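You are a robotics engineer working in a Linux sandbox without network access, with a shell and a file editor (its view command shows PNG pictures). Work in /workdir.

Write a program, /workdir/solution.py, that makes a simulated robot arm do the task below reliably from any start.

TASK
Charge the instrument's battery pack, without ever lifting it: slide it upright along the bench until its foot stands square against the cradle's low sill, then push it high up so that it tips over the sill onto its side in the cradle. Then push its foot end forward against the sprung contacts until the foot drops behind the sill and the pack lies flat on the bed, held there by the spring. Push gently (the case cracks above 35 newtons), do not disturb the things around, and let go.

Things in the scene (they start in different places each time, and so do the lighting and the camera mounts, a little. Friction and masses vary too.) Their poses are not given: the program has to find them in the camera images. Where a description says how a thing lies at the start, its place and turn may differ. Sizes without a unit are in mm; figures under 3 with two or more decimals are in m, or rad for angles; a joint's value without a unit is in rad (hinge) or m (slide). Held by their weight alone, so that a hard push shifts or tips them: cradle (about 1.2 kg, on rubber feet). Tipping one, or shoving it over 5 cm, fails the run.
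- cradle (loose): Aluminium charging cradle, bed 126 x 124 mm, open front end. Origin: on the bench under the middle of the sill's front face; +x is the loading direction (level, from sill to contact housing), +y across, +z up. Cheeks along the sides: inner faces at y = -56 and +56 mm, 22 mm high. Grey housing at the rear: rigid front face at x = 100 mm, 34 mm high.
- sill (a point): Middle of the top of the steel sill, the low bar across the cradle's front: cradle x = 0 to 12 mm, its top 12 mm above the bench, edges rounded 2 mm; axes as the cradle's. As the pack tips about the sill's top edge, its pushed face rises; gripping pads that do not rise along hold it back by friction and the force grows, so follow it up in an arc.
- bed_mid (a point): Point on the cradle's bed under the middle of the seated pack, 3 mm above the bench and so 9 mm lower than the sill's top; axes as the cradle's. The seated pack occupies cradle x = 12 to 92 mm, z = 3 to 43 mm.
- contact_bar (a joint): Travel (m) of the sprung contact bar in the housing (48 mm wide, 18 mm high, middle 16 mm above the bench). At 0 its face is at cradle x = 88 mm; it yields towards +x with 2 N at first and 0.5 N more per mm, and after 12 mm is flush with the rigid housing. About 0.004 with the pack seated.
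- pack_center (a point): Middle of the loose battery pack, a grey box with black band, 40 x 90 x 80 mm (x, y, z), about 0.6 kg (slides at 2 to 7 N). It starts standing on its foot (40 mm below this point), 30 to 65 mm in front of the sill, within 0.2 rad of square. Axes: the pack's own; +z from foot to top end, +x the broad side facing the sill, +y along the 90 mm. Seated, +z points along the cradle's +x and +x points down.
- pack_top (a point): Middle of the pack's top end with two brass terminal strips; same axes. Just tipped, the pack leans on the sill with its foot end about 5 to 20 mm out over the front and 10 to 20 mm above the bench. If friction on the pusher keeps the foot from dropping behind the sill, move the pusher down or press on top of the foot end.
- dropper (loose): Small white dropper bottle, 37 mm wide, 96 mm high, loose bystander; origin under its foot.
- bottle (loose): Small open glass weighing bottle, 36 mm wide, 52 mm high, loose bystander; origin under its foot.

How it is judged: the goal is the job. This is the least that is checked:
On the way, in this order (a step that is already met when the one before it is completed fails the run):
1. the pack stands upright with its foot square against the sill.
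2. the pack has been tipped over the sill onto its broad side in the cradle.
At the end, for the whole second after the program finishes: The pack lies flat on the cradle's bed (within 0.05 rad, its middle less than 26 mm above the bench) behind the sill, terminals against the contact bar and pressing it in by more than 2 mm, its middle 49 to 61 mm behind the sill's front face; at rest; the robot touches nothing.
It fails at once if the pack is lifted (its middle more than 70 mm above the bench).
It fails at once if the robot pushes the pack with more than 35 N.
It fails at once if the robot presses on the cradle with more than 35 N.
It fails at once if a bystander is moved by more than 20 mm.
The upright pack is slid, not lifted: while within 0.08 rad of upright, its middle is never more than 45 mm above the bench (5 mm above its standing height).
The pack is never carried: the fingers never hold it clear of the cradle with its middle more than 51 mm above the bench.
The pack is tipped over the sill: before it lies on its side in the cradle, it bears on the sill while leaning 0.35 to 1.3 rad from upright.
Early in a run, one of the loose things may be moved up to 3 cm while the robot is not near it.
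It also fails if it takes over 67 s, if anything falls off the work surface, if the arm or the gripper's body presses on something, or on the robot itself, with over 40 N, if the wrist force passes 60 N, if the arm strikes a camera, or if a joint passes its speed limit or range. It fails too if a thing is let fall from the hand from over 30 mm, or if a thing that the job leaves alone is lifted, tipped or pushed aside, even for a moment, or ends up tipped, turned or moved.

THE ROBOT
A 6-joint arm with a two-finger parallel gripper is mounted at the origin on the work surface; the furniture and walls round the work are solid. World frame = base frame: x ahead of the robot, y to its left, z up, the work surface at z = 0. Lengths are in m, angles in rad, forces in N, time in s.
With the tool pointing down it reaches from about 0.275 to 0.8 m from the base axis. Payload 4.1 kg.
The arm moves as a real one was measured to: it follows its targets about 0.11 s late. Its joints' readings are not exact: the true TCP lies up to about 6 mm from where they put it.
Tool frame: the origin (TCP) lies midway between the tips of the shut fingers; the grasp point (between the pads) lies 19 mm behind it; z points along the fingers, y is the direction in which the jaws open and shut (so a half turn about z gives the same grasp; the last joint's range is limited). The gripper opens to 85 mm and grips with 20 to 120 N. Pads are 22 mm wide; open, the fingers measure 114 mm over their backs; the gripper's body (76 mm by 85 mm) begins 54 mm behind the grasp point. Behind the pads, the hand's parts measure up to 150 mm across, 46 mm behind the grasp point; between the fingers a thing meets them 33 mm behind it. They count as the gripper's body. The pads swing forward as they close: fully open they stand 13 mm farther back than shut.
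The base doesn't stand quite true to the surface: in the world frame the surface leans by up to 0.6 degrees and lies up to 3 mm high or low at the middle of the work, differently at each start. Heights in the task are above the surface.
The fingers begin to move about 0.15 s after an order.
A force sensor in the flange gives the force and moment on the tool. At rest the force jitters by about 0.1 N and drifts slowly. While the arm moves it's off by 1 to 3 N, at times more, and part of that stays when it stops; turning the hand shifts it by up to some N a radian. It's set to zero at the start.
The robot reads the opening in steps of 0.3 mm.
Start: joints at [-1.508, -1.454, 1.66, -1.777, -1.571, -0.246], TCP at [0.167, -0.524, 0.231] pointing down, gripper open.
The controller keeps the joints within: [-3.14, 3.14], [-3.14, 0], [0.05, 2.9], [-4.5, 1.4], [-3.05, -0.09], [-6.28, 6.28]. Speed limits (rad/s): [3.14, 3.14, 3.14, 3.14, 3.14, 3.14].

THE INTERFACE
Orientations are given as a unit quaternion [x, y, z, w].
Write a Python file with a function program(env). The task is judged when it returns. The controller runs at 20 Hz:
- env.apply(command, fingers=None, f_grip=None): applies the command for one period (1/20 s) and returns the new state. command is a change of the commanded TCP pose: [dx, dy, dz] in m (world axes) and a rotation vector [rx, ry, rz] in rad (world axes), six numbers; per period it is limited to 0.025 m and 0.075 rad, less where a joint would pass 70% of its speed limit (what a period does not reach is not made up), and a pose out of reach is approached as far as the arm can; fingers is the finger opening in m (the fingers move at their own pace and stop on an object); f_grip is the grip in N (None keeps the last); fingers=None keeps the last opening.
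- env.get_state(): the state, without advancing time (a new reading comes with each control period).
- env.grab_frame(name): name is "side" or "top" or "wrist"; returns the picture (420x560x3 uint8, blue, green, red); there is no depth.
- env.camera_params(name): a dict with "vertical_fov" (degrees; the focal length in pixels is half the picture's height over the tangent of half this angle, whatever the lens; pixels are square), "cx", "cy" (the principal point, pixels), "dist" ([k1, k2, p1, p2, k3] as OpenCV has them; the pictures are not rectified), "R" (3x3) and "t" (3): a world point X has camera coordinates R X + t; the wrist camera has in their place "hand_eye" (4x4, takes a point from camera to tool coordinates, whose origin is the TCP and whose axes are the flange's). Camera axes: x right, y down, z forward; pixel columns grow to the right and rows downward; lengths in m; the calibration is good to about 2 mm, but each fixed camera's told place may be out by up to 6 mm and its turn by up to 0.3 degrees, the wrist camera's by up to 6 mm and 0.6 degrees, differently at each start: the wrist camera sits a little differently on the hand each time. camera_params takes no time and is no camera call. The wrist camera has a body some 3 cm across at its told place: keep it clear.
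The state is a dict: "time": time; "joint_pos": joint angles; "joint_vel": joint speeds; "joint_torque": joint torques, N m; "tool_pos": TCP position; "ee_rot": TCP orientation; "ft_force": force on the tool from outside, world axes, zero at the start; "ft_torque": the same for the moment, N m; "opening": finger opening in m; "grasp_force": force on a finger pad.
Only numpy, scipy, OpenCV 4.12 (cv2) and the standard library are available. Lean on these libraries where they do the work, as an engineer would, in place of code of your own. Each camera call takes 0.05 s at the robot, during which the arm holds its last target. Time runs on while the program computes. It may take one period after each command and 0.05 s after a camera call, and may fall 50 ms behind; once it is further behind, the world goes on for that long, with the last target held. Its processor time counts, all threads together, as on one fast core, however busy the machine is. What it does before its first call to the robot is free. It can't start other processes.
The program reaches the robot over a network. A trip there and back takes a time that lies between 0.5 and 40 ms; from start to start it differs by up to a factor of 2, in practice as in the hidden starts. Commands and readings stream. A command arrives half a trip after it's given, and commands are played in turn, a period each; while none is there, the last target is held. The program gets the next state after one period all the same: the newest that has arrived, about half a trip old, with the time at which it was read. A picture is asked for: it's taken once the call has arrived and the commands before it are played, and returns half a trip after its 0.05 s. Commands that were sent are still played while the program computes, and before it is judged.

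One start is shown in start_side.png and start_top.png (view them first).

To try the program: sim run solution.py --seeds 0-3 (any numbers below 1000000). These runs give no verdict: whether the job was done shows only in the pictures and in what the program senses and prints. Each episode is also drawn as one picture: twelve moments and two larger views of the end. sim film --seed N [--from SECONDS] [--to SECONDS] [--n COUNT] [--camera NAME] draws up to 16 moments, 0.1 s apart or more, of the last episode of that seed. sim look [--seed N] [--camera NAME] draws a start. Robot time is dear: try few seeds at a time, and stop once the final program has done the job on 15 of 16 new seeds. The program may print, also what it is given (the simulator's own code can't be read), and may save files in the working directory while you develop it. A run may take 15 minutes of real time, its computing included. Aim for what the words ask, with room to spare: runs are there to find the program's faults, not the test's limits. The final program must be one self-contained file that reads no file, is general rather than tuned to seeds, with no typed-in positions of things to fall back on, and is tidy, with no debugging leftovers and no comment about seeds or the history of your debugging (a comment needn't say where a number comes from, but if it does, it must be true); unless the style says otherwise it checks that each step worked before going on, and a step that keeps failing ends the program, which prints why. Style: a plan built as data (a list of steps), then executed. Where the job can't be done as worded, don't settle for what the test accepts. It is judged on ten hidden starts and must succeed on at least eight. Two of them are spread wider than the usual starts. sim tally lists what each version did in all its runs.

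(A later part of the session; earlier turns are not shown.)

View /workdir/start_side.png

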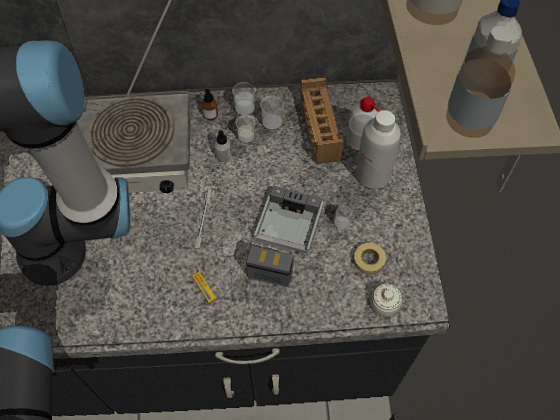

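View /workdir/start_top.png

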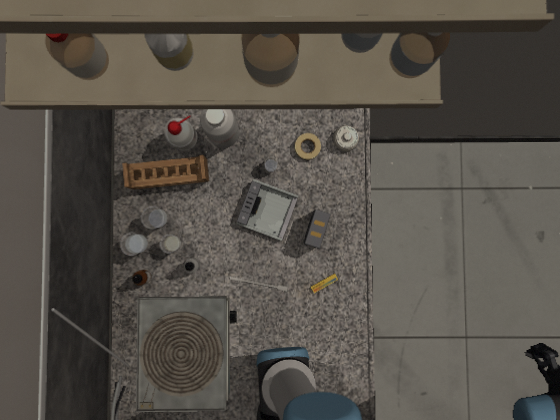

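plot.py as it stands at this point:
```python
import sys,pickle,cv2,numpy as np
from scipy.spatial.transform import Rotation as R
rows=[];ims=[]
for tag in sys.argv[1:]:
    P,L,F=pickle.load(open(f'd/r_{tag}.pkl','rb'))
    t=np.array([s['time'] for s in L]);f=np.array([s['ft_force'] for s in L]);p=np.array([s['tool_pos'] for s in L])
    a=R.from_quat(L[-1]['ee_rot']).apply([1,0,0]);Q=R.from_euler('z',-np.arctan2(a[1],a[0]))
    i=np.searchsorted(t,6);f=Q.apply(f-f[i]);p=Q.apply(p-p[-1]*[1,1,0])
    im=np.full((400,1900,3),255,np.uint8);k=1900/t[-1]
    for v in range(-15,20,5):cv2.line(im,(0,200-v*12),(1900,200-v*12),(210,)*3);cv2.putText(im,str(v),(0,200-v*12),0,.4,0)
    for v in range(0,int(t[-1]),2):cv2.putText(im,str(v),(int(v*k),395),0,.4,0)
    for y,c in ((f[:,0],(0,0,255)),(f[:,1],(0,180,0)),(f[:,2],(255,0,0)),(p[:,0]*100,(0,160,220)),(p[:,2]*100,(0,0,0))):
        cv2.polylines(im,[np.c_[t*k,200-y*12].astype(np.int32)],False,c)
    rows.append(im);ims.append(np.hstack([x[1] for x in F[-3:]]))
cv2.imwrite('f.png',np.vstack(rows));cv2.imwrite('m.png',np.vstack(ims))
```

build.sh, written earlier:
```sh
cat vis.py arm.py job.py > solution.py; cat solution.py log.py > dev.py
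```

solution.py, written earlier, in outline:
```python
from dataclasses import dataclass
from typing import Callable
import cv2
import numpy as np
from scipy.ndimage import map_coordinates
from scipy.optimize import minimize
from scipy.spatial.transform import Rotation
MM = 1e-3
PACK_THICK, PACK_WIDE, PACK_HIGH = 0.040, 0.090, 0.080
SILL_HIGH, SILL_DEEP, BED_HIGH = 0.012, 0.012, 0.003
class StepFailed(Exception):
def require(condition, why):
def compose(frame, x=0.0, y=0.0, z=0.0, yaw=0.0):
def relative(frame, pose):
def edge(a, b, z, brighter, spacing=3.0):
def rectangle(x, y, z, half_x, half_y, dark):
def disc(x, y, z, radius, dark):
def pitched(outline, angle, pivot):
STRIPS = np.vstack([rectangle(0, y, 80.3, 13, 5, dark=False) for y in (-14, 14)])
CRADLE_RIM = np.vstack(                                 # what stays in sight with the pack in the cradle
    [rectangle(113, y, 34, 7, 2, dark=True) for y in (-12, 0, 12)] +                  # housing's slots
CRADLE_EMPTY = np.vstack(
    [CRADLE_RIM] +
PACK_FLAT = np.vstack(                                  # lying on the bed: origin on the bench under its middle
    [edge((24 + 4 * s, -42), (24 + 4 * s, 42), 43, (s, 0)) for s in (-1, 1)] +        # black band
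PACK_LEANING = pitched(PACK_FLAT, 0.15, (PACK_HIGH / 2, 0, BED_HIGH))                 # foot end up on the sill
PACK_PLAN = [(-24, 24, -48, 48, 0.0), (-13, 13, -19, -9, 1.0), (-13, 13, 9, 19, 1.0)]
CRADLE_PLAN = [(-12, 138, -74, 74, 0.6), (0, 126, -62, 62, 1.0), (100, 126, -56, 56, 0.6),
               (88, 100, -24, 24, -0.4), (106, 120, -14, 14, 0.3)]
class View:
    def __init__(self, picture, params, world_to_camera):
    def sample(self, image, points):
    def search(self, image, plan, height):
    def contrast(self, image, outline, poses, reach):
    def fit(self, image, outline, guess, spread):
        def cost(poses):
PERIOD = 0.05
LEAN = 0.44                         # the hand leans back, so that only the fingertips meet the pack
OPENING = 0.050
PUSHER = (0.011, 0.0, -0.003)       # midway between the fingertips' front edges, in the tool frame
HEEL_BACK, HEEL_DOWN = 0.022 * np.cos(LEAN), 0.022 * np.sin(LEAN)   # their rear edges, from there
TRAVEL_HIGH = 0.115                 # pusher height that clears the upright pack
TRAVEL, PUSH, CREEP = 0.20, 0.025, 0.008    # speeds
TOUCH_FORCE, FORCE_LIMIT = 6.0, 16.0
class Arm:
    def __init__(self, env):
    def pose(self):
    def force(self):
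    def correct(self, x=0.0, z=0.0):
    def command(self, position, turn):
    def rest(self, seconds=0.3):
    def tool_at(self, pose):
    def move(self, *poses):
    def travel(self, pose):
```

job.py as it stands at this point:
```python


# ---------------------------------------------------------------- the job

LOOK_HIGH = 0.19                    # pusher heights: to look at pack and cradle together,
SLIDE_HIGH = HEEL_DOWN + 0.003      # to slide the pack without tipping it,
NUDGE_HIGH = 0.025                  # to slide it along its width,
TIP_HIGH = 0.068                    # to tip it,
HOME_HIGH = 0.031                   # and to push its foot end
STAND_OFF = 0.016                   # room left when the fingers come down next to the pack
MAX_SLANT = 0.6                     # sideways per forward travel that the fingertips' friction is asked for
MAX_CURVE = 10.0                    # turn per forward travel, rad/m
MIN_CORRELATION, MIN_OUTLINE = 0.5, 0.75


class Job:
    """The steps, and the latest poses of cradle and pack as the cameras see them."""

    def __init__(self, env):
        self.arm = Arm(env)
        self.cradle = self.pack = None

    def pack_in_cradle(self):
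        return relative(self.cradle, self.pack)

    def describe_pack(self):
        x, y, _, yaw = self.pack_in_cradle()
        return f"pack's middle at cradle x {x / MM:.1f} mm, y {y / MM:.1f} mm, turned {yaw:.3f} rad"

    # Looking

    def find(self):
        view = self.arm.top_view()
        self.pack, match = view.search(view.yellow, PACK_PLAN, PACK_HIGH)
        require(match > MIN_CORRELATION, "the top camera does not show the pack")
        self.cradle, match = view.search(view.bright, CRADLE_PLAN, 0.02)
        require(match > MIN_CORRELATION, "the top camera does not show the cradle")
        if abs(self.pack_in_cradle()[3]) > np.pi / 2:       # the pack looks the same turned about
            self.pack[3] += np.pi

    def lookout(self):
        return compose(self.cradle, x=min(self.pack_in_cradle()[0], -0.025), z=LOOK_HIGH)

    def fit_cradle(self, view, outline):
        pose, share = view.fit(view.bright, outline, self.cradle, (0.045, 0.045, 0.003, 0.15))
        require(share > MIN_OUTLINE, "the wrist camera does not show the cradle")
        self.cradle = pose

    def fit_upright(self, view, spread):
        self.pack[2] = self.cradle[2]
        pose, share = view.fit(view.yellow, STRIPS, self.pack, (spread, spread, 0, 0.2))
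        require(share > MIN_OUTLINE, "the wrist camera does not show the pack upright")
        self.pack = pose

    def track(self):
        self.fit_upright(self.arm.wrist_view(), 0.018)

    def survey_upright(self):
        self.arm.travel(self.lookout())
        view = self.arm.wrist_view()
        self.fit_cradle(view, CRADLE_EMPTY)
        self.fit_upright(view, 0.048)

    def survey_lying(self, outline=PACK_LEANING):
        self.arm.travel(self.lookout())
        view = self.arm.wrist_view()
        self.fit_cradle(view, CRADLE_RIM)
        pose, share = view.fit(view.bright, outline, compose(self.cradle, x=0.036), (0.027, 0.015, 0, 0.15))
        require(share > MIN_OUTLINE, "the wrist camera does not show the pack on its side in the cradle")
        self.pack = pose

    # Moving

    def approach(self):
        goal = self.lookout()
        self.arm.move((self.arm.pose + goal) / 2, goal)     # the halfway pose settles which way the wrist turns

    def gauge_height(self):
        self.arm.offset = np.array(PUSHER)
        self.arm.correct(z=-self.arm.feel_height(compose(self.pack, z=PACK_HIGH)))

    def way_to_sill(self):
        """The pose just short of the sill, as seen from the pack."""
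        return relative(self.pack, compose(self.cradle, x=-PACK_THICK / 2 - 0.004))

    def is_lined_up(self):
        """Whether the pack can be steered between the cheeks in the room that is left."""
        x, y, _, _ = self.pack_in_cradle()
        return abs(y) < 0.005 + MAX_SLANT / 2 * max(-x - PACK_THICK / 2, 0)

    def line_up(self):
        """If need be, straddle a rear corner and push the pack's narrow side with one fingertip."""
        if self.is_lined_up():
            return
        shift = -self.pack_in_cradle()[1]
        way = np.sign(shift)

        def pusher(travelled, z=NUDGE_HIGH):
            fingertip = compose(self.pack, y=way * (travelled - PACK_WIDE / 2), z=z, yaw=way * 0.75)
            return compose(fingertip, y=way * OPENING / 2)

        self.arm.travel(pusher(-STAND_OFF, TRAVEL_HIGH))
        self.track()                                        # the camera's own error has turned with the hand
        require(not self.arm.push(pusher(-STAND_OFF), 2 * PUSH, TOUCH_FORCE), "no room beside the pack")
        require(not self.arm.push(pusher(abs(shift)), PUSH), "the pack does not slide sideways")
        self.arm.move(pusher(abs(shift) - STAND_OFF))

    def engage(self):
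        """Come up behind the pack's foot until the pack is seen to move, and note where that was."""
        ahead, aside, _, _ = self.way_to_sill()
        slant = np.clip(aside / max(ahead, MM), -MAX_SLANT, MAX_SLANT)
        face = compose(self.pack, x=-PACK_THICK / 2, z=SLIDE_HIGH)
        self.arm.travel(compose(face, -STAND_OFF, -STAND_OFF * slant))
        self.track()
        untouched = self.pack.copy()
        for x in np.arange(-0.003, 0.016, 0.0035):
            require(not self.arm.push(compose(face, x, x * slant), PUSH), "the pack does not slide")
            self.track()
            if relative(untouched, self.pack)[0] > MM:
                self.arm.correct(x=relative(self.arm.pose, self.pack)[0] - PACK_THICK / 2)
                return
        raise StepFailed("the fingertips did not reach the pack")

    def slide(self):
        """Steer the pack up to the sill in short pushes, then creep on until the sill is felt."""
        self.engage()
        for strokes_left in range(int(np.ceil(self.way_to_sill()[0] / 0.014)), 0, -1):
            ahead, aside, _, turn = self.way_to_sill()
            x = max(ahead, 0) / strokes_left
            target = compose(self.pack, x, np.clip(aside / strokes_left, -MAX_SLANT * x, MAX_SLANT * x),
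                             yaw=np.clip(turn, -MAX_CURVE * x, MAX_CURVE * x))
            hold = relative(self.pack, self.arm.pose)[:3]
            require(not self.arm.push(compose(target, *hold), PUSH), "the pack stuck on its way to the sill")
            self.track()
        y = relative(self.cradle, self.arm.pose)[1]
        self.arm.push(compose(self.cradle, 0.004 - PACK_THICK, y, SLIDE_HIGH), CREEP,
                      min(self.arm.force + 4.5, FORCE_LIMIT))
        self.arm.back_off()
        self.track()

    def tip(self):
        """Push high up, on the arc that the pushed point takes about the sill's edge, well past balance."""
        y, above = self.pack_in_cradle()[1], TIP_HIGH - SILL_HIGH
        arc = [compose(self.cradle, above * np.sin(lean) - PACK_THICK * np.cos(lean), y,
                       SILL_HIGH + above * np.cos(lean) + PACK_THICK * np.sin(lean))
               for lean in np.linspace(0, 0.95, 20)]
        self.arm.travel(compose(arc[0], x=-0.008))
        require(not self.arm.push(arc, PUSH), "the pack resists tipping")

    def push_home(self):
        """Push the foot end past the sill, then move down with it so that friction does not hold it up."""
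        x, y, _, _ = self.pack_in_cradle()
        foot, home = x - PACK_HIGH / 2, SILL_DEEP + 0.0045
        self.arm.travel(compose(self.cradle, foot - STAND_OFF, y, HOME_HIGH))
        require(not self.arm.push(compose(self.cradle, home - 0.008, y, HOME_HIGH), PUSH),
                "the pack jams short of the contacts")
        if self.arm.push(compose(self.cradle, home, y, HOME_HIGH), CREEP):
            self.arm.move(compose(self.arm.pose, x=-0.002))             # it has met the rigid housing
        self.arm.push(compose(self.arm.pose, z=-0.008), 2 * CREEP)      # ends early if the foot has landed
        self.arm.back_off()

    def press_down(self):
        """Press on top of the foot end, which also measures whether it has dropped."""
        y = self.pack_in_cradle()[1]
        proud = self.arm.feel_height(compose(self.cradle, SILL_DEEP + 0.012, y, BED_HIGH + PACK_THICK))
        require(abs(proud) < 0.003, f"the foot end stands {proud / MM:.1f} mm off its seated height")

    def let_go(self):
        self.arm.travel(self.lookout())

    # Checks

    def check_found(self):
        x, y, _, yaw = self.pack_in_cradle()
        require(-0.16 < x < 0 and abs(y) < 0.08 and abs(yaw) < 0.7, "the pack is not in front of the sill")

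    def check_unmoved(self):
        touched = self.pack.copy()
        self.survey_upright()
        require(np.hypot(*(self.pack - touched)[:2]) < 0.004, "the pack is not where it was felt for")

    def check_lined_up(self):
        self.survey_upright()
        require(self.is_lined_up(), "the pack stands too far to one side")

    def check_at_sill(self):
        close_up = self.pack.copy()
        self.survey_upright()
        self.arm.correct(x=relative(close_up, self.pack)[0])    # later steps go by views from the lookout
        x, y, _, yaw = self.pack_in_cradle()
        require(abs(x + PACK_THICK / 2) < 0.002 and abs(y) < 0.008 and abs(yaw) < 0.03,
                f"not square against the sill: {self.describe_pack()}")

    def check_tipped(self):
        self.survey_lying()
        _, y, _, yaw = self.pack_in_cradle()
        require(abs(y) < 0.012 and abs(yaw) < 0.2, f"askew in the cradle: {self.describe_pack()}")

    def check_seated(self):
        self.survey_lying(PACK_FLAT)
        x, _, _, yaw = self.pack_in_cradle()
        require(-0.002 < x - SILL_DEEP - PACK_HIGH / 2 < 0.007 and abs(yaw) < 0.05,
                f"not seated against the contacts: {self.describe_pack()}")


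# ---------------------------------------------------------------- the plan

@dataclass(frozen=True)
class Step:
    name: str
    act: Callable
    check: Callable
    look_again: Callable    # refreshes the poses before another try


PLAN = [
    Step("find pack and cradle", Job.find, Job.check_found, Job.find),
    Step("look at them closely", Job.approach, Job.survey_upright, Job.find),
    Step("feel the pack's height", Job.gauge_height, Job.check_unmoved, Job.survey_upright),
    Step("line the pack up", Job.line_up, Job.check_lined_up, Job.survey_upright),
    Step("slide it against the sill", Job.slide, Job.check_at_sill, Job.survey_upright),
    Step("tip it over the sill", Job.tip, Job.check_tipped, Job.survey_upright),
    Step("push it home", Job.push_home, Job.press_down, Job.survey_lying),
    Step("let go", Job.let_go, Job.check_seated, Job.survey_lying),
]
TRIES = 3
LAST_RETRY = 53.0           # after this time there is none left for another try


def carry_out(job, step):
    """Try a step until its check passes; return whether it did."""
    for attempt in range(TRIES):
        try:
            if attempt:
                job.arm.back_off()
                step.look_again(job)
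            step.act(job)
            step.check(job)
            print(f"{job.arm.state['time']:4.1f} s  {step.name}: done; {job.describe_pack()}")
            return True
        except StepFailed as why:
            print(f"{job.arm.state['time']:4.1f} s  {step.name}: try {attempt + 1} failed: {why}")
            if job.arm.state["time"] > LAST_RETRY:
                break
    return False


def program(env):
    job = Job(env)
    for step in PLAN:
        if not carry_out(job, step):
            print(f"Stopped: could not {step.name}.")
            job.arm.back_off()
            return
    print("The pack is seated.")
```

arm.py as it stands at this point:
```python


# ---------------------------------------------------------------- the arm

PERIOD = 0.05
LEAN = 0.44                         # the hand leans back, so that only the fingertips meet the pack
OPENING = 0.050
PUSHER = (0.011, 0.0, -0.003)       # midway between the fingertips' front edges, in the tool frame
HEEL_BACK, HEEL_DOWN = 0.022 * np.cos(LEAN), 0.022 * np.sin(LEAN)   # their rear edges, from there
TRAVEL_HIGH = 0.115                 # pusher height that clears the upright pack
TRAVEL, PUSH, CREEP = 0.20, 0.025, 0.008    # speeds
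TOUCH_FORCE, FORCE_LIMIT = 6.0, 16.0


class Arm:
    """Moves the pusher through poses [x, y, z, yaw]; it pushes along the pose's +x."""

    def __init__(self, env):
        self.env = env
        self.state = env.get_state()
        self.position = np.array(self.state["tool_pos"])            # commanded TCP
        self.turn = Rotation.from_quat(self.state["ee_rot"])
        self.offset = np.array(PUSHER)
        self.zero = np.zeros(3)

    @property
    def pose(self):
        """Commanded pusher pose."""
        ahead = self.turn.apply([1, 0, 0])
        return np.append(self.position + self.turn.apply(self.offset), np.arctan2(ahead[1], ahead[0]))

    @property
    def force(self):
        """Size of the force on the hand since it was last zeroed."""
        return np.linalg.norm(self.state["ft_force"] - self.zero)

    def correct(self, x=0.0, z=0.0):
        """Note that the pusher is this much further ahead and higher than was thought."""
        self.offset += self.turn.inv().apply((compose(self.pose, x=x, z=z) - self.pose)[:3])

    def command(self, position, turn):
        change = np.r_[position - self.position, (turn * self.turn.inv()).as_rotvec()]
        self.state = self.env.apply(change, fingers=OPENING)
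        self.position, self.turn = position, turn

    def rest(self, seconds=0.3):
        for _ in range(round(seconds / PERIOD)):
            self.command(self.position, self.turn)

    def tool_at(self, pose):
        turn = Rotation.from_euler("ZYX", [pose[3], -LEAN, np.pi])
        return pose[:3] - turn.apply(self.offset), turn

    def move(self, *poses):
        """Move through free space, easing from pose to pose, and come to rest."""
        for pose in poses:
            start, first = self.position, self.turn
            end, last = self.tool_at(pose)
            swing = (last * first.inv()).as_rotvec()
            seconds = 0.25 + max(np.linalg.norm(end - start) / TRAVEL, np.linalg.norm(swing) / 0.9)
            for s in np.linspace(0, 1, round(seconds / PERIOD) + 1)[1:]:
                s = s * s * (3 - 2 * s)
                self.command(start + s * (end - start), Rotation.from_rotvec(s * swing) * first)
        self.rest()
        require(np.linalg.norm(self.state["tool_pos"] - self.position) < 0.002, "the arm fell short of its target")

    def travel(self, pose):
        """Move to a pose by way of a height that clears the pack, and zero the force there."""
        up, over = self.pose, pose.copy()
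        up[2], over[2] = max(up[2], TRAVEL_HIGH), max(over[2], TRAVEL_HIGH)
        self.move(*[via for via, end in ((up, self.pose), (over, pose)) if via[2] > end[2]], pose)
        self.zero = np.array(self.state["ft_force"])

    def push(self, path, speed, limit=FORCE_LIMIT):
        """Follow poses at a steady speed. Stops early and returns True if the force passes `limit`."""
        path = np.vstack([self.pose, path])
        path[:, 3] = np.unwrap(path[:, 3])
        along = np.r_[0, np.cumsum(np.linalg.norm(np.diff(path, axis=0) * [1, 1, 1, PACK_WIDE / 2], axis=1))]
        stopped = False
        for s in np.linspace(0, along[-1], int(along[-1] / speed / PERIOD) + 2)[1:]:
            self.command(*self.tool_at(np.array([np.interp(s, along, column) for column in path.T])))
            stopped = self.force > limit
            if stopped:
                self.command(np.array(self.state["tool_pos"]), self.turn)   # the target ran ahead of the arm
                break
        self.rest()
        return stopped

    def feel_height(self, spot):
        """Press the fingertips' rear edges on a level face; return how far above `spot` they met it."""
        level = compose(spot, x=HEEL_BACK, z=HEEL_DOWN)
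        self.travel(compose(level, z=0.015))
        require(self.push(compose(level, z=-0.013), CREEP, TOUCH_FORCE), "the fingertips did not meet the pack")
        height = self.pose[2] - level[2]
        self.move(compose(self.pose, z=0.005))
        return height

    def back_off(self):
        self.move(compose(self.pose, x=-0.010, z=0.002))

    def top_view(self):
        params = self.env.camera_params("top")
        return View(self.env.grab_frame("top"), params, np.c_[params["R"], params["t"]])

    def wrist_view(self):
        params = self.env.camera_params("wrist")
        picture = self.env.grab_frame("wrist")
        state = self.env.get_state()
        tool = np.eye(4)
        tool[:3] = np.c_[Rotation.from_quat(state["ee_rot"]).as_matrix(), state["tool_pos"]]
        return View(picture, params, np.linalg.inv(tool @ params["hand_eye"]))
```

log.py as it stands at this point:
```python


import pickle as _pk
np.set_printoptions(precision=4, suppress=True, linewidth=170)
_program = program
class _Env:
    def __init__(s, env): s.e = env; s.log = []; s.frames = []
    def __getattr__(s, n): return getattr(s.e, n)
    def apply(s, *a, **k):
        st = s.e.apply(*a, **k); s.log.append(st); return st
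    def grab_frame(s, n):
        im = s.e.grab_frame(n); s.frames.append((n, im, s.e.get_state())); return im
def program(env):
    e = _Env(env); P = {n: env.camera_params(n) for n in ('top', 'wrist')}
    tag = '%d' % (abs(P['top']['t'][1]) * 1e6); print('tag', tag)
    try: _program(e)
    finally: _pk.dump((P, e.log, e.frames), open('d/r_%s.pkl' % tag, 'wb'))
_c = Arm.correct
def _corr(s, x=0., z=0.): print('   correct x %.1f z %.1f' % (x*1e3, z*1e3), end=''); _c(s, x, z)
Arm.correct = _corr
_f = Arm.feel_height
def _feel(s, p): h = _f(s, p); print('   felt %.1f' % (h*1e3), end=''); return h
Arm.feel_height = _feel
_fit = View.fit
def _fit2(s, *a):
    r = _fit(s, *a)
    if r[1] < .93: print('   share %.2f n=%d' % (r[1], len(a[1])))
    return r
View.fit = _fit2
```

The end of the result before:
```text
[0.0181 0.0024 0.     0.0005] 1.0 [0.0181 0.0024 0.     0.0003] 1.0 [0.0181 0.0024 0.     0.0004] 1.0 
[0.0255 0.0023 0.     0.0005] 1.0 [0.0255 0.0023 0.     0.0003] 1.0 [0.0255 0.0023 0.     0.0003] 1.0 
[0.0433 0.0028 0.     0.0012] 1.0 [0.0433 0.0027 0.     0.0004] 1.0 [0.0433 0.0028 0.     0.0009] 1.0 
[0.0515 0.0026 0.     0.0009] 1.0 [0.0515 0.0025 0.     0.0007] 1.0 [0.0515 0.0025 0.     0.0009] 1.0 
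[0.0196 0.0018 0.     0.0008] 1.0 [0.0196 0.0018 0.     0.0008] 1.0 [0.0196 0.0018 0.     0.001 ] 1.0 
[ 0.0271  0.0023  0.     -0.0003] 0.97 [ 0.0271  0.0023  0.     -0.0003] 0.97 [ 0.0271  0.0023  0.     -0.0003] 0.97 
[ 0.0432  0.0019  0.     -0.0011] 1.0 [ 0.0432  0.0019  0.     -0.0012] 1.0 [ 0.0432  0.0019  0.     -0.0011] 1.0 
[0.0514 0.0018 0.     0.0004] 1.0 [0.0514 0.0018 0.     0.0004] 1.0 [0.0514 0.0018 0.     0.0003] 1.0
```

```bash
cd /workdir; sed -i 's/x=0.036), (0.027,/x=0.030), (0.030,/' job.py; sh build.sh; sim run dev.py --seeds 2-5
```

```text
seed 2: ran (43.54 s, 1.85 s of it while the program computed)
  peaks (forces smoothed over 0.04 s; joint_speed as a share of its limit): {'wrist_N': 20.64, 'joint_speed': 0.28}
  printed:
    tag 528738
     0.0 s  find pack and cradle: done; pack's middle at cradle x -65.7 mm, y 0.2 mm, turned -0.209 rad
     4.5 s  look at them closely: done; pack's middle at cradle x -65.3 mm, y 2.2 mm, turned -0.179 rad
       felt 3.0   correct x 0.0 z -3.010.0 s  feel the pack's height: done; pack's middle at cradle x -65.3 mm, y 2.2 mm, turned -0.178 rad
    10.9 s  line the pack up: done; pack's middle at cradle x -65.2 mm, y 2.2 mm, turned -0.179 rad
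       correct x -5.9 z 0.0   correct x -0.7 z 0.021.8 s  slide it against the sill: done; pack's middle at cradle x -20.9 mm, y -0.4 mm, turned 0.000 rad
    28.4 s  tip it over the sill: done; pack's middle at cradle x 16.0 mm, y -1.2 mm, turned 0.001 rad
       felt 2.639.8 s  push it home: done; pack's middle at cradle x 16.0 mm, y -1.2 mm, turned 0.001 rad
    41.9 s  let go: done; pack's middle at cradle x 50.9 mm, y -1.8 mm, turned 0.003 rad
    The pack is seated.
seed 3: ran (51.73 s, 2.04 s of it while the program computed)
  peaks (forces smoothed over 0.04 s; joint_speed as a share of its limit): {'wrist_N': 18.89, 'joint_speed': 0.34}
  printed:
    tag 524428
     0.0 s  find pack and cradle: done; pack's middle at cradle x -84.5 mm, y -8.0 mm, turned -0.105 rad
     4.8 s  look at them closely: done; pack's middle at cradle x -82.3 mm, y 0.1 mm, turned -0.140 rad
       felt -0.8   correct x 0.0 z 0.810.8 s  feel the pack's height: done; pack's middle at cradle x -82.4 mm, y 0.1 mm, turned -0.139 rad
    11.8 s  line the pack up: done; pack's middle at cradle x -82.5 mm, y 0.2 mm, turned -0.139 rad
       share 0.81 n=48
       share 0.79 n=48
       share 0.81 n=48
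       share 0.81 n=48
       share 0.81 n=48
       correct x -1.7 z 0.0   share 0.69 n=48
    17.3 s  slide it against the sill: try 1 failed: the wrist camera does not show the pack upright
       share 0.90 n=48
       share 0.81 n=48
       share 0.81 n=48
       share 0.81 n=48
       correct x 0.0 z 0.0   share 0.81 n=48
       share 0.81 n=48
       share 0.81 n=48
       correct x -1.6 z 0.030.0 s  slide it against the sill: done; pack's middle at cradle x -20.4 mm, y 1.6 mm, turned -0.001 rad
    36.5 s  tip it over the sill: done; pack's middle at cradle x 16.9 mm, y 1.2 mm, turned -0.000 rad
       felt 2.248.0 s  push it home: done; pack's middle at cradle x 16.9 mm, y 1.2 mm, turned -0.000 rad
    50.1 s  let go: done; pack's middle at cradle x 50.9 mm, y 1.1 mm, turned 0.002 rad
    The pack is seated.
seed 4: ran (43.35 s, 1.68 s of it while the program computed)
  peaks (forces smoothed over 0.04 s; joint_speed as a share of its limit): {'wrist_N': 18.2, 'joint_speed': 0.26}
  printed:
    tag 549537
     0.0 s  find pack and cradle: done; pack's middle at cradle x -62.4 mm, y -1.1 mm, turned -0.105 rad
     4.7 s  look at them closely: done; pack's middle at cradle x -63.6 mm, y -1.4 mm, turned -0.130 rad
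       felt 5.4   correct x 0.0 z -5.4 9.9 s  feel the pack's height: done; pack's middle at cradle x -63.9 mm, y -1.3 mm, turned -0.129 rad
    10.8 s  line the pack up: done; pack's middle at cradle x -63.8 mm, y -1.2 mm, turned -0.131 rad
       correct x 2.0 z 0.0   correct x -1.6 z 0.021.2 s  slide it against the sill: done; pack's middle at cradle x -19.8 mm, y 0.9 mm, turned -0.001 rad
    27.8 s  tip it over the sill: done; pack's middle at cradle x 15.6 mm, y 0.9 mm, turned 0.004 rad
       felt 0.839.6 s  push it home: done; pack's middle at cradle x 15.6 mm, y 0.9 mm, turned 0.004 rad
    41.7 s  let go: done; pack's middle at cradle x 51.7 mm, y 1.1 mm, turned 0.002 rad
    The pack is seated.
seed 5: ran (44.03 s, 1.73 s of it while the program computed)
  peaks (forces smoothed over 0.04 s; joint_speed as a share of its limit): {'wrist_N': 17.18, 'joint_speed': 0.27}
  printed:
    tag 534250
     0.0 s  find pack and cradle: done; pack's middle at cradle x -81.7 mm, y -7.6 mm, turned -0.105 rad
     4.8 s  look at them closely: done; pack's middle at cradle x -84.6 mm, y -1.2 mm, turned -0.181 rad
       felt 0.9   correct x 0.0 z -0.910.6 s  feel the pack's height: done; pack's middle at cradle x -84.7 mm, y -1.3 mm, turned -0.180 rad
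    11.5 s  line the pack up: done; pack's middle at cradle x -84.6 mm, y -1.1 mm, turned -0.182 rad
       correct x 2.9 z 0.0   correct x -0.8 z 0.022.4 s  slide it against the sill: done; pack's middle at cradle x -21.1 mm, y 0.3 mm, turned -0.001 rad
    28.8 s  tip it over the sill: done; pack's middle at cradle x 17.9 mm, y -0.1 mm, turned 0.000 rad
       felt 2.440.3 s  push it home: done; pack's middle at cradle x 17.9 mm, y -0.1 mm, turned 0.000 rad
    42.4 s  let go: done; pack's middle at cradle x 51.0 mm, y -0.7 mm, turned 0.000 rad
    The pack is seated.
seed 2 drawn, picture: /workdir/pics/film_10_2.png
seed 3 drawn, picture: /workdir/pics/film_10_3.png
seed 4 drawn, picture: /workdir/pics/film_10_4.png
seed 5 drawn, picture: /workdir/pics/film_10_5.png
4 run
```

```bash
cd /workdir; python3 plot.py 528738 524428 534250; cat > t4.py <<'E'
from solution import *
import pickle,sys
np.set_printoptions(precision=4,suppress=True,linewidth=150)
def view(P,f):
    s=f[2];T=np.eye(4);T[:3,:3]=Rotation.from_quat(s['ee_rot']).as_matrix();T[:3,3]=s['tool_pos']
    return View(f[1],P['wrist'],np.linalg.inv(T@P['wrist']['hand_eye']))
if __name__=='__main__':
  for tag in ('528738','524428','549537','534250'):
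    P,L,F=pickle.load(open(f'd/r_{tag}.pkl','rb'))
    v=View(F[0][1],P['top'],np.c_[P['top']['R'],P['top']['t']]);c=v.search(v.bright,CRADLE_PLAN,.02)[0]
    print(tag)
    for i,o in ((1,CRADLE_EMPTY),(1,CRADLE_RIM),(-3,CRADLE_EMPTY),(-3,CRADLE_RIM),(-2,CRADLE_RIM),(-1,CRADLE_RIM)):
        v=view(P,F[i]);p,q=v.fit(v.bright,o,c,(.02,.02,.003,.1))
        if i==1 and o is CRADLE_EMPTY:c=p
        print(i,len(o),relative(c,p)*1e3,q)
  P,L,F=pickle.load(open(f'd/r_524428.pkl','rb'))
  y=lambda f:cv2.cvtColor(np.clip(view(P,f).yellow*200+40,0,255).astype('u1'),8)
  I=(1,5,9)
  cv2.imwrite('m.png',np.vstack([np.hstack([F[i][1] for i in I]),np.hstack([y(F[i]) for i in I]),np.hstack([f[1] for f in F[-3:]])]))
E
python3 t4.py
```

View /workdir/m.png

View /workdir/f.png

```text
528738
1 136 [0. 0. 0. 0.] 1.0
1 98 [ 1.4224  0.164  -1.8282 -1.2988] 1.0
-3 136 [ 0.2096  0.4978  0.2049 -1.4667] 1.0
-3 98 [ 1.2757  0.6584 -1.4506 -2.8748] 1.0
-2 98 [ 1.6698  0.7081 -1.4353 -3.6667] 1.0
-1 98 [ 1.4974  0.7715 -1.344  -3.587 ] 1.0
524428
1 136 [0. 0. 0. 0.] 0.9852941176470589
1 98 [ 1.4829 -0.1338 -1.847   0.2857] 0.9897959183673469
-3 136 [ 0.1633  0.1042  0.2595 -0.3746] 0.9485294117647058
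-3 98 [ 1.343   0.043  -1.4695 -0.064 ] 0.9387755102040817
-2 98 [ 1.1734  0.1584 -1.5011 -1.228 ] 0.9591836734693877
-1 98 [ 1.6359  0.315  -2.5387 -3.3646] 0.9387755102040817
549537
1 136 [0. 0. 0. 0.] 0.9779411764705882
1 98 [ 1.1243 -0.1211 -1.3915  1.0461] 0.9897959183673469
-3 136 [ 0.276  -0.0723  0.262   1.5793] 0.9926470588235294
-3 98 [ 1.0976 -0.1218 -1.0681  1.8761] 1.0
-2 98 [ 0.6227 -0.1013 -0.4877  1.2372] 1.0
-1 98 [ 0.836  -0.2387 -0.8907  1.6886] 1.0
534250
1 136 [0. 0. 0. 0.] 0.9852941176470589
1 98 [ 1.2201 -0.0358 -1.4461 -0.3047] 1.0
-3 136 [ 0.5452  0.7237  0.3137 -0.1107] 1.0
-3 98 [ 1.2523  0.7775 -0.5991 -0.8659] 1.0
-2 98 [ 2.0031  0.7537 -0.8647 -1.0958] 1.0
-1 98 [ 1.9083  0.6554 -0.8376 -1.0833] 1.0
```

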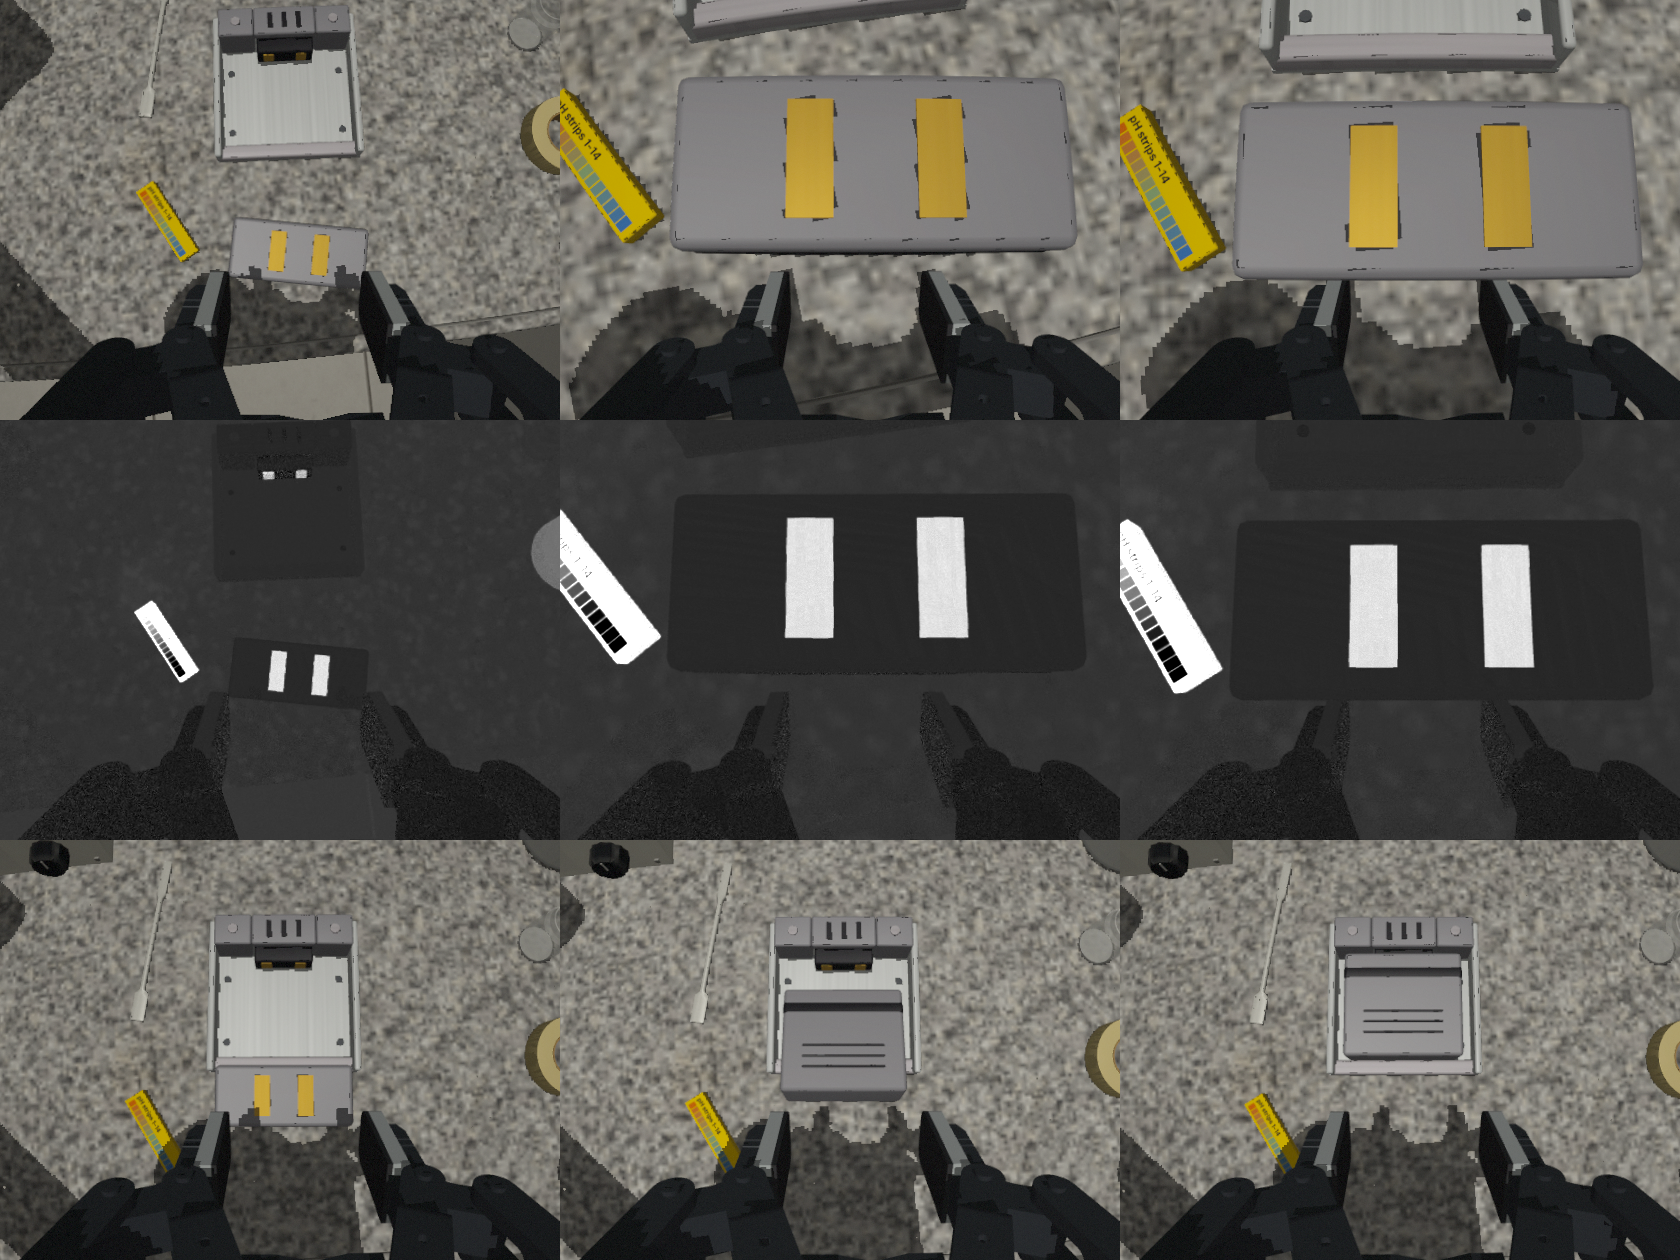

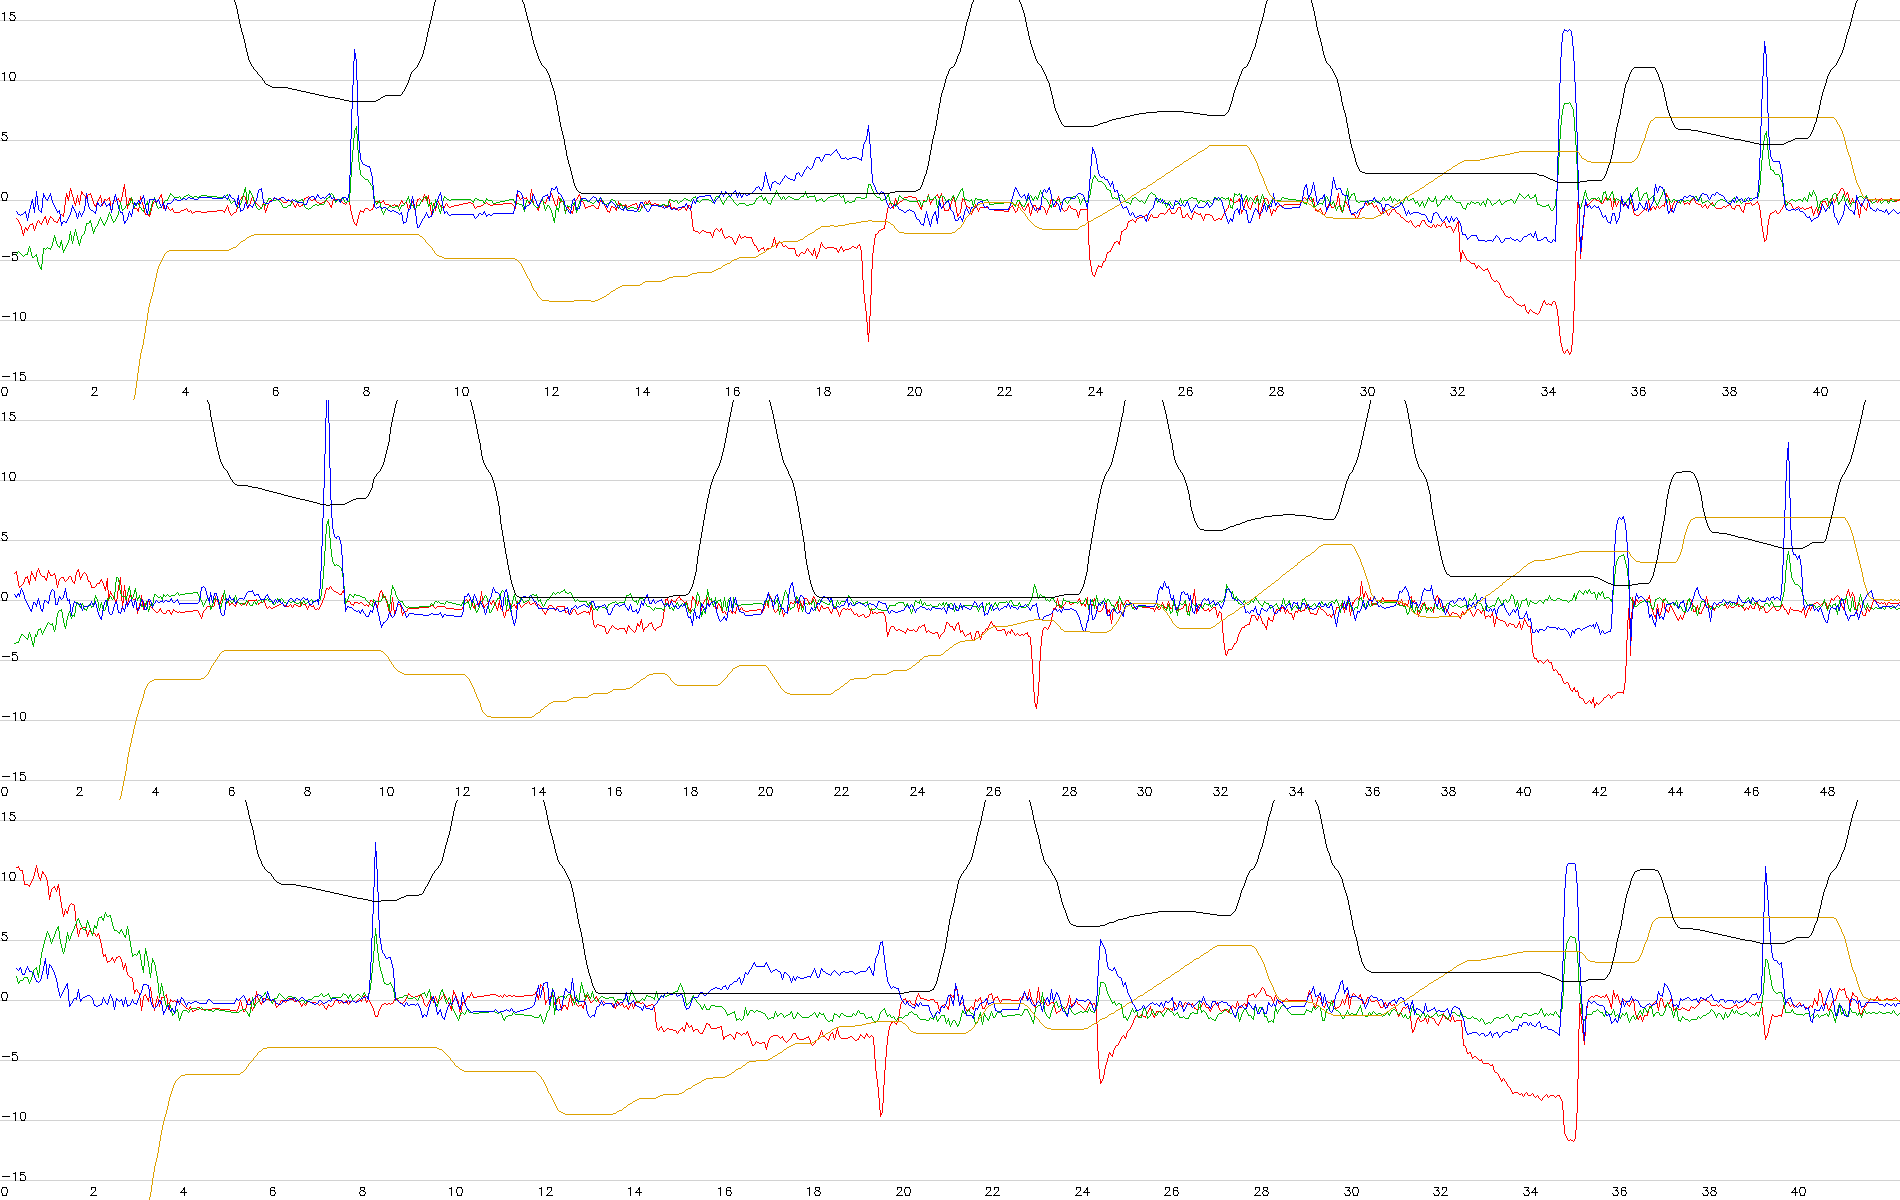

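```bash
cd /workdir; python3 - <<'E'
def sub(s,a,b):
    assert s.count(a)==1,a
    return s.replace(a,b)
s=open('job.py').read()
a=s.index('    def find(self)');b=s.index('    # Moving')
s=s[:a]+'''    def find(self):
        view = self.arm.top_view()
        pack, match = view.search(view.yellow, PACK_PLAN, PACK_HIGH)
        require(match > MIN_CORRELATION, "the top camera does not show the pack")
        cradle, match = view.search(view.bright, CRADLE_PLAN, 0.02)
        require(match > MIN_CORRELATION, "the top camera does not show the cradle")
        if abs(relative(cradle, pack)[3]) > np.pi / 2:      # the pack looks the same turned about
            pack[3] += np.pi
        self.cradle, self.pack = cradle, pack

    def lookout(self):
        return compose(self.cradle, x=-0.040, z=LOOK_HIGH)

    def pack_lookout(self):
        x, y, _, _ = self.pack_in_cradle()
        return compose(self.cradle, x - 0.030, y, LOOK_HIGH) if x < -0.030 else self.lookout()

    def look_from(self, pose):
        if not np.allclose(relative(pose, self.arm.pose), 0, atol=MM):
            self.arm.travel(pose)
        return self.arm.wrist_view()

    def fit_cradle(self, view, outline, height_spread):
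        pose, share = view.fit(view.bright, outline, self.cradle, (0.045, 0.045, height_spread, 0.15))
        require(share > MIN_OUTLINE, "the wrist camera does not show the cradle")
        self.cradle = pose

    def fit_upright(self, view, spread):
        self.pack[2] = self.cradle[2]                       # both stand on the bench
        pose, share = view.fit(view.yellow, STRIPS, self.pack, spread)
        require(share > MIN_OUTLINE, "the wrist camera does not show the pack upright")
        pose[2] = self.cradle[2]
        self.pack = pose

    def track(self):
        self.fit_upright(self.arm.wrist_view(), (0.018, 0.018, 0.003, 0.2))

    def survey_upright(self):
        pack_view = self.look_from(self.pack_lookout())
        self.fit_cradle(self.look_from(self.lookout()), CRADLE_EMPTY, 0.003)
        self.fit_upright(pack_view, (0.054, 0.054, 0, 0.25))

    def survey_lying(self, outline=PACK_LEANING):
        view = self.look_from(self.lookout())
        self.fit_cradle(view, CRADLE_RIM, 0)
        pose, share = view.fit(view.bright, outline, compose(self.cradle, x=0.030), (0.030, 0.015, 0, 0.15))
        require(share > MIN_OUTLINE, "the wrist camera does not show the pack on its side in the cradle")
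        self.pack = pose

'''+s[b:]
s=sub(s,"goal = self.lookout()","goal = self.pack_lookout()")
s=sub(s,"        self.arm.move(pusher(abs(shift) - STAND_OFF))\n","        self.arm.move(pusher(abs(shift) - STAND_OFF))\n        self.pack = compose(self.pack, y=shift)\n        self.survey_upright()\n")
s=sub(s,'''        self.survey_upright()
        require(self.is_lined_up()''','''        require(self.is_lined_up()''')
s=sub(s,"HOME_HIGH = 0.031","HOME_HIGH = 0.034")
s=sub(s,"        self.arm.push(compose(self.arm.pose, z=-0.008), 2 * CREEP)      # ends early if the foot has landed\n",
"        self.arm.tare()\n        self.arm.push(compose(self.arm.pose, z=-0.009), 2 * CREEP, 7.0)     # ends early if the foot has landed\n")
s=sub(s,"x=-0.002))             #","x=-0.002))                 #")
s=sub(s,"home - 0.008","home - 0.006")
a=s.index('    look_again: Callable');b=s.index('TRIES = 3')
s=s[:a]+'''    recovery: tuple         # what to do before another try


PLAN = [
    Step("find pack and cradle", Job.find, Job.check_found, ()),
    Step("look at them closely", Job.approach, Job.survey_upright, (Job.find, Job.check_found)),
    Step("feel the pack's height", Job.gauge_height, Job.check_unmoved, (Job.survey_upright,)),
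    Step("line the pack up", Job.line_up, Job.check_lined_up, (Job.survey_upright,)),
    Step("slide it against the sill", Job.slide, Job.check_at_sill, (Job.survey_upright, Job.line_up)),
    Step("tip it over the sill", Job.tip, Job.check_tipped, (Job.survey_upright, Job.slide, Job.check_at_sill)),
    Step("push it home", Job.push_home, Job.press_down, (Job.survey_lying,)),
    Step("let go", Job.let_go, Job.check_seated, ()),
]
'''+s[b:]
s=sub(s,"                step.look_again(job)\n","                for action in step.recovery:\n                    action(job)\n")
s=sub(s,": done; {job.describe_pack()}",": done")
s=sub(s,'print("The pack is seated.")','print(f"Seated: {job.describe_pack()}.")')
open('job.py','w').write(s)
s=open('arm.py').read()
s=sub(s,'''        self.zero = np.array(self.state["ft_force"])\n''','        self.tare()\n')
s=sub(s,"    def tool_at",'''    def tare(self):
        self.zero = np.array(self.state["ft_force"])

    def tool_at''')
s=sub(s,"0.20, 0.025, 0.008","0.25, 0.025, 0.006");s=sub(s,"6.0, 16.0","4.5, 16.0")
open('arm.py','w').write(s)
s=open('log.py').read()
s=sub(s,"    finally: _pk","    finally: e.grab_frame('top'); _pk")
s+='''
_co = carry_out
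def carry_out(job, step):
    r = _co(job, step); print('        ', np.round(job.cradle*1e3,1), np.round(job.pack[:2]*1e3), np.round(job.pack_in_cradle()*1e3,1)); return r
'''
open('log.py','w').write(s)
E
sh build.sh
# test harness: first shove the pack 30 mm off-centre, so that the sideways recovery is exercised both ways
cat dev.py - > dev_side.py <<'E'
def _spoil(job):
    real = job.pack_in_cradle; n=[0]
    def fake():
        n[0]+=1
        return real() + ([0,0.032,0,0] if n[0]<=2 else 0)
    job.pack_in_cradle = fake; job.line_up(); del job.pack_in_cradle
PLAN.insert(3, Step('spoil', _spoil, lambda j: None, ()))
E
sim run dev_side.py --seeds 6; sim run dev.py --seeds 7-9
```

```text
seed 6: ran (63.12 s, 2.3 s of it while the program computed)
  peaks (forces smoothed over 0.04 s; joint_speed as a share of its limit): {'wrist_N': 10.49, 'joint_speed': 0.37}
  printed:
    tag 525665
     0.0 s  find pack and cradle: done
             [ 511.9   33.4    0.  1361.4] [503. -15.] [ -49.3   -0.9    0.  -104.7]
     4.9 s  look at them closely: done
             [ 513.7   32.9    6.3 1357.4] [503. -16.] [-50.6   0.3   0.  -64.9]
       felt -2.3   correct x 0.0 z 2.312.4 s  feel the pack's height: done
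             [ 513.7   32.8    6.3 1358.7] [503. -17.] [-50.6   0.3   0.  -69.1]
    22.2 s  spoil: done
             [ 513.7   32.9    6.2 1357.9] [532. -22.] [-50.  -29.8   0.   -7.4]
    31.7 s  line the pack up: done
             [ 513.7   33.     6.2 1358.1] [508. -16.] [-49.4  -4.4   0.  -24.4]
       correct x -3.1 z 0.0   correct x -1.0 z 0.041.6 s  slide it against the sill: done
             [ 513.8   33.1    6.3 1359. ] [508.  14.] [-20.1   1.3   0.    2.7]
    48.0 s  tip it over the sill: done
             [ 513.9   33.3    6.3 1360.2] [517.  55.] [21.9  1.4  0.   0.9]
       felt 0.460.0 s  push it home: done
             [ 513.9   33.3    6.3 1360.2] [517.  55.] [21.9  1.4  0.   0.9]
    61.4 s  let go: done
             [ 513.9   33.4    6.3 1359. ] [523.  84.] [51.6  1.6  0.  -0.4]
    Seated: pack's middle at cradle x 51.6 mm, y 1.6 mm, turned -0.000 rad.
seed 6 drawn, picture: /workdir/pics/film_11_6.png
1 run
seed 7: ran (45.93 s, 1.38 s of it while the program computed)
  peaks (forces smoothed over 0.04 s; joint_speed as a share of its limit): {'wrist_N': 10.94, 'joint_speed': 0.29}
  printed:
    tag 521345
     0.0 s  find pack and cradle: done
             [ 580.   -13.     0.  1570.8] [575. -98.] [ -84.5    5.     0.  -104.7]
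     5.2 s  look at them closely: done
             [ 574.1  -15.3    2.6 1532. ] [ 573. -100.] [-84.2  -2.5   0.  -14.5]
       felt -0.0   correct x 0.0 z 0.012.5 s  feel the pack's height: done
             [ 574.   -15.4    2.6 1531.7] [ 573. -100.] [-84.1  -2.5   0.  -19.4]
    12.5 s  line the pack up: done
             [ 574.   -15.4    2.6 1531.7] [ 573. -100.] [-84.1  -2.5   0.  -19.4]
       correct x -2.3 z 0.0   correct x -1.4 z 0.024.6 s  slide it against the sill: done
             [ 574.2  -15.     2.6 1534. ] [573. -35.] [-20.5   0.2   0.   -3.2]
    30.9 s  tip it over the sill: done
             [ 574.2  -14.7    2.6 1534.1] [575.   5.] [19.9 -0.4  0.  -1.5]
       felt 1.142.8 s  push it home: done
             [ 574.2  -14.7    2.6 1534.1] [575.   5.] [19.9 -0.4  0.  -1.5]
    44.3 s  let go: done
             [ 574.2  -14.7    2.6 1534. ] [576.  37.] [51.5 -0.2  0.  -1.2]
    Seated: pack's middle at cradle x 51.5 mm, y -0.2 mm, turned -0.001 rad.
seed 8: ran (44.28 s, 1.62 s of it while the program computed)
  peaks (forces smoothed over 0.04 s; joint_speed as a share of its limit): {'wrist_N': 13.36, 'joint_speed': 0.32}
  printed:
    tag 537974
     0.0 s  find pack and cradle: done
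             [ 481.6   54.8    0.  1675.5] [485.   0.] [ -54.9    2.3    0.  -104.7]
     5.3 s  look at them closely: done
             [ 480.3   53.8    0.5 1639.7] [486.  -1.] [-54.6  -1.5   0.  -51.8]
       felt 0.7   correct x 0.0 z -0.712.4 s  feel the pack's height: done
             [ 480.2   53.7    0.7 1638.9] [485.  -1.] [-54.5  -1.5   0.  -50.8]
    12.4 s  line the pack up: done
             [ 480.2   53.7    0.7 1638.9] [485.  -1.] [-54.5  -1.5   0.  -50.8]
       correct x -3.2 z 0.0   correct x -0.8 z 0.022.5 s  slide it against the sill: done
             [ 480.1   54.2    0.6 1638.1] [481.  34.] [-20.1   0.1   0.   -0.5]
    28.9 s  tip it over the sill: done
             [ 480.    54.3    0.6 1637.3] [479.  73.] [18.3 -0.2  0.   0.2]
       felt 0.141.1 s  push it home: done
             [ 480.    54.3    0.6 1637.3] [479.  73.] [18.3 -0.2  0.   0.2]
    42.6 s  let go: done
             [ 480.    54.3    0.6 1637.2] [477. 106.] [51.7 -0.8  0.  -0.4]
    Seated: pack's middle at cradle x 51.7 mm, y -0.8 mm, turned -0.000 rad.
seed 9: ran (44.42 s, 1.48 s of it while the program computed)
  peaks (forces smoothed over 0.04 s; joint_speed as a share of its limit): {'wrist_N': 9.63, 'joint_speed': 0.31}
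  printed:
    tag 537756
     0.0 s  find pack and cradle: done
             [ 511.6   67.3    0.  1675.5] [510.   8.] [-59.4   7.8   0.  104.7]
     5.3 s  look at them closely: done
             [ 505.4   64.5    1.9 1637.4] [507.   4.] [-60.4   2.6   0.  168.5]
       felt -0.7   correct x 0.0 z 0.712.6 s  feel the pack's height: done
             [ 505.6   64.3    2.1 1637.2] [507.   4.] [-60.3   2.7   0.  168.3]
    12.6 s  line the pack up: done
             [ 505.6   64.3    2.1 1637.2] [507.   4.] [-60.3   2.7   0.  168.3]
       correct x -2.3 z 0.0   correct x 0.7 z 0.022.6 s  slide it against the sill: done
             [ 505.5   64.5    2.1 1637. ] [506.  44.] [-20.2   0.4   0.    7.4]
    29.0 s  tip it over the sill: done
             [ 505.6   64.7    2.1 1637.8] [504.  82.] [17.1  0.5  0.  -2. ]
       felt -0.241.3 s  push it home: done
             [ 505.6   64.7    2.1 1637.8] [504.  82.] [17.1  0.5  0.  -2. ]
    42.8 s  let go: done
             [ 505.6   64.7    2.1 1638.3] [502. 116.] [51.7  0.4  0.  -1.8]
    Seated: pack's middle at cradle x 51.7 mm, y 0.4 mm, turned -0.002 rad.
seed 7 drawn, picture: /workdir/pics/film_14_7.png
seed 8 drawn, picture: /workdir/pics/film_14_8.png
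seed 9 drawn, picture: /workdir/pics/film_14_9.png
3 run
```

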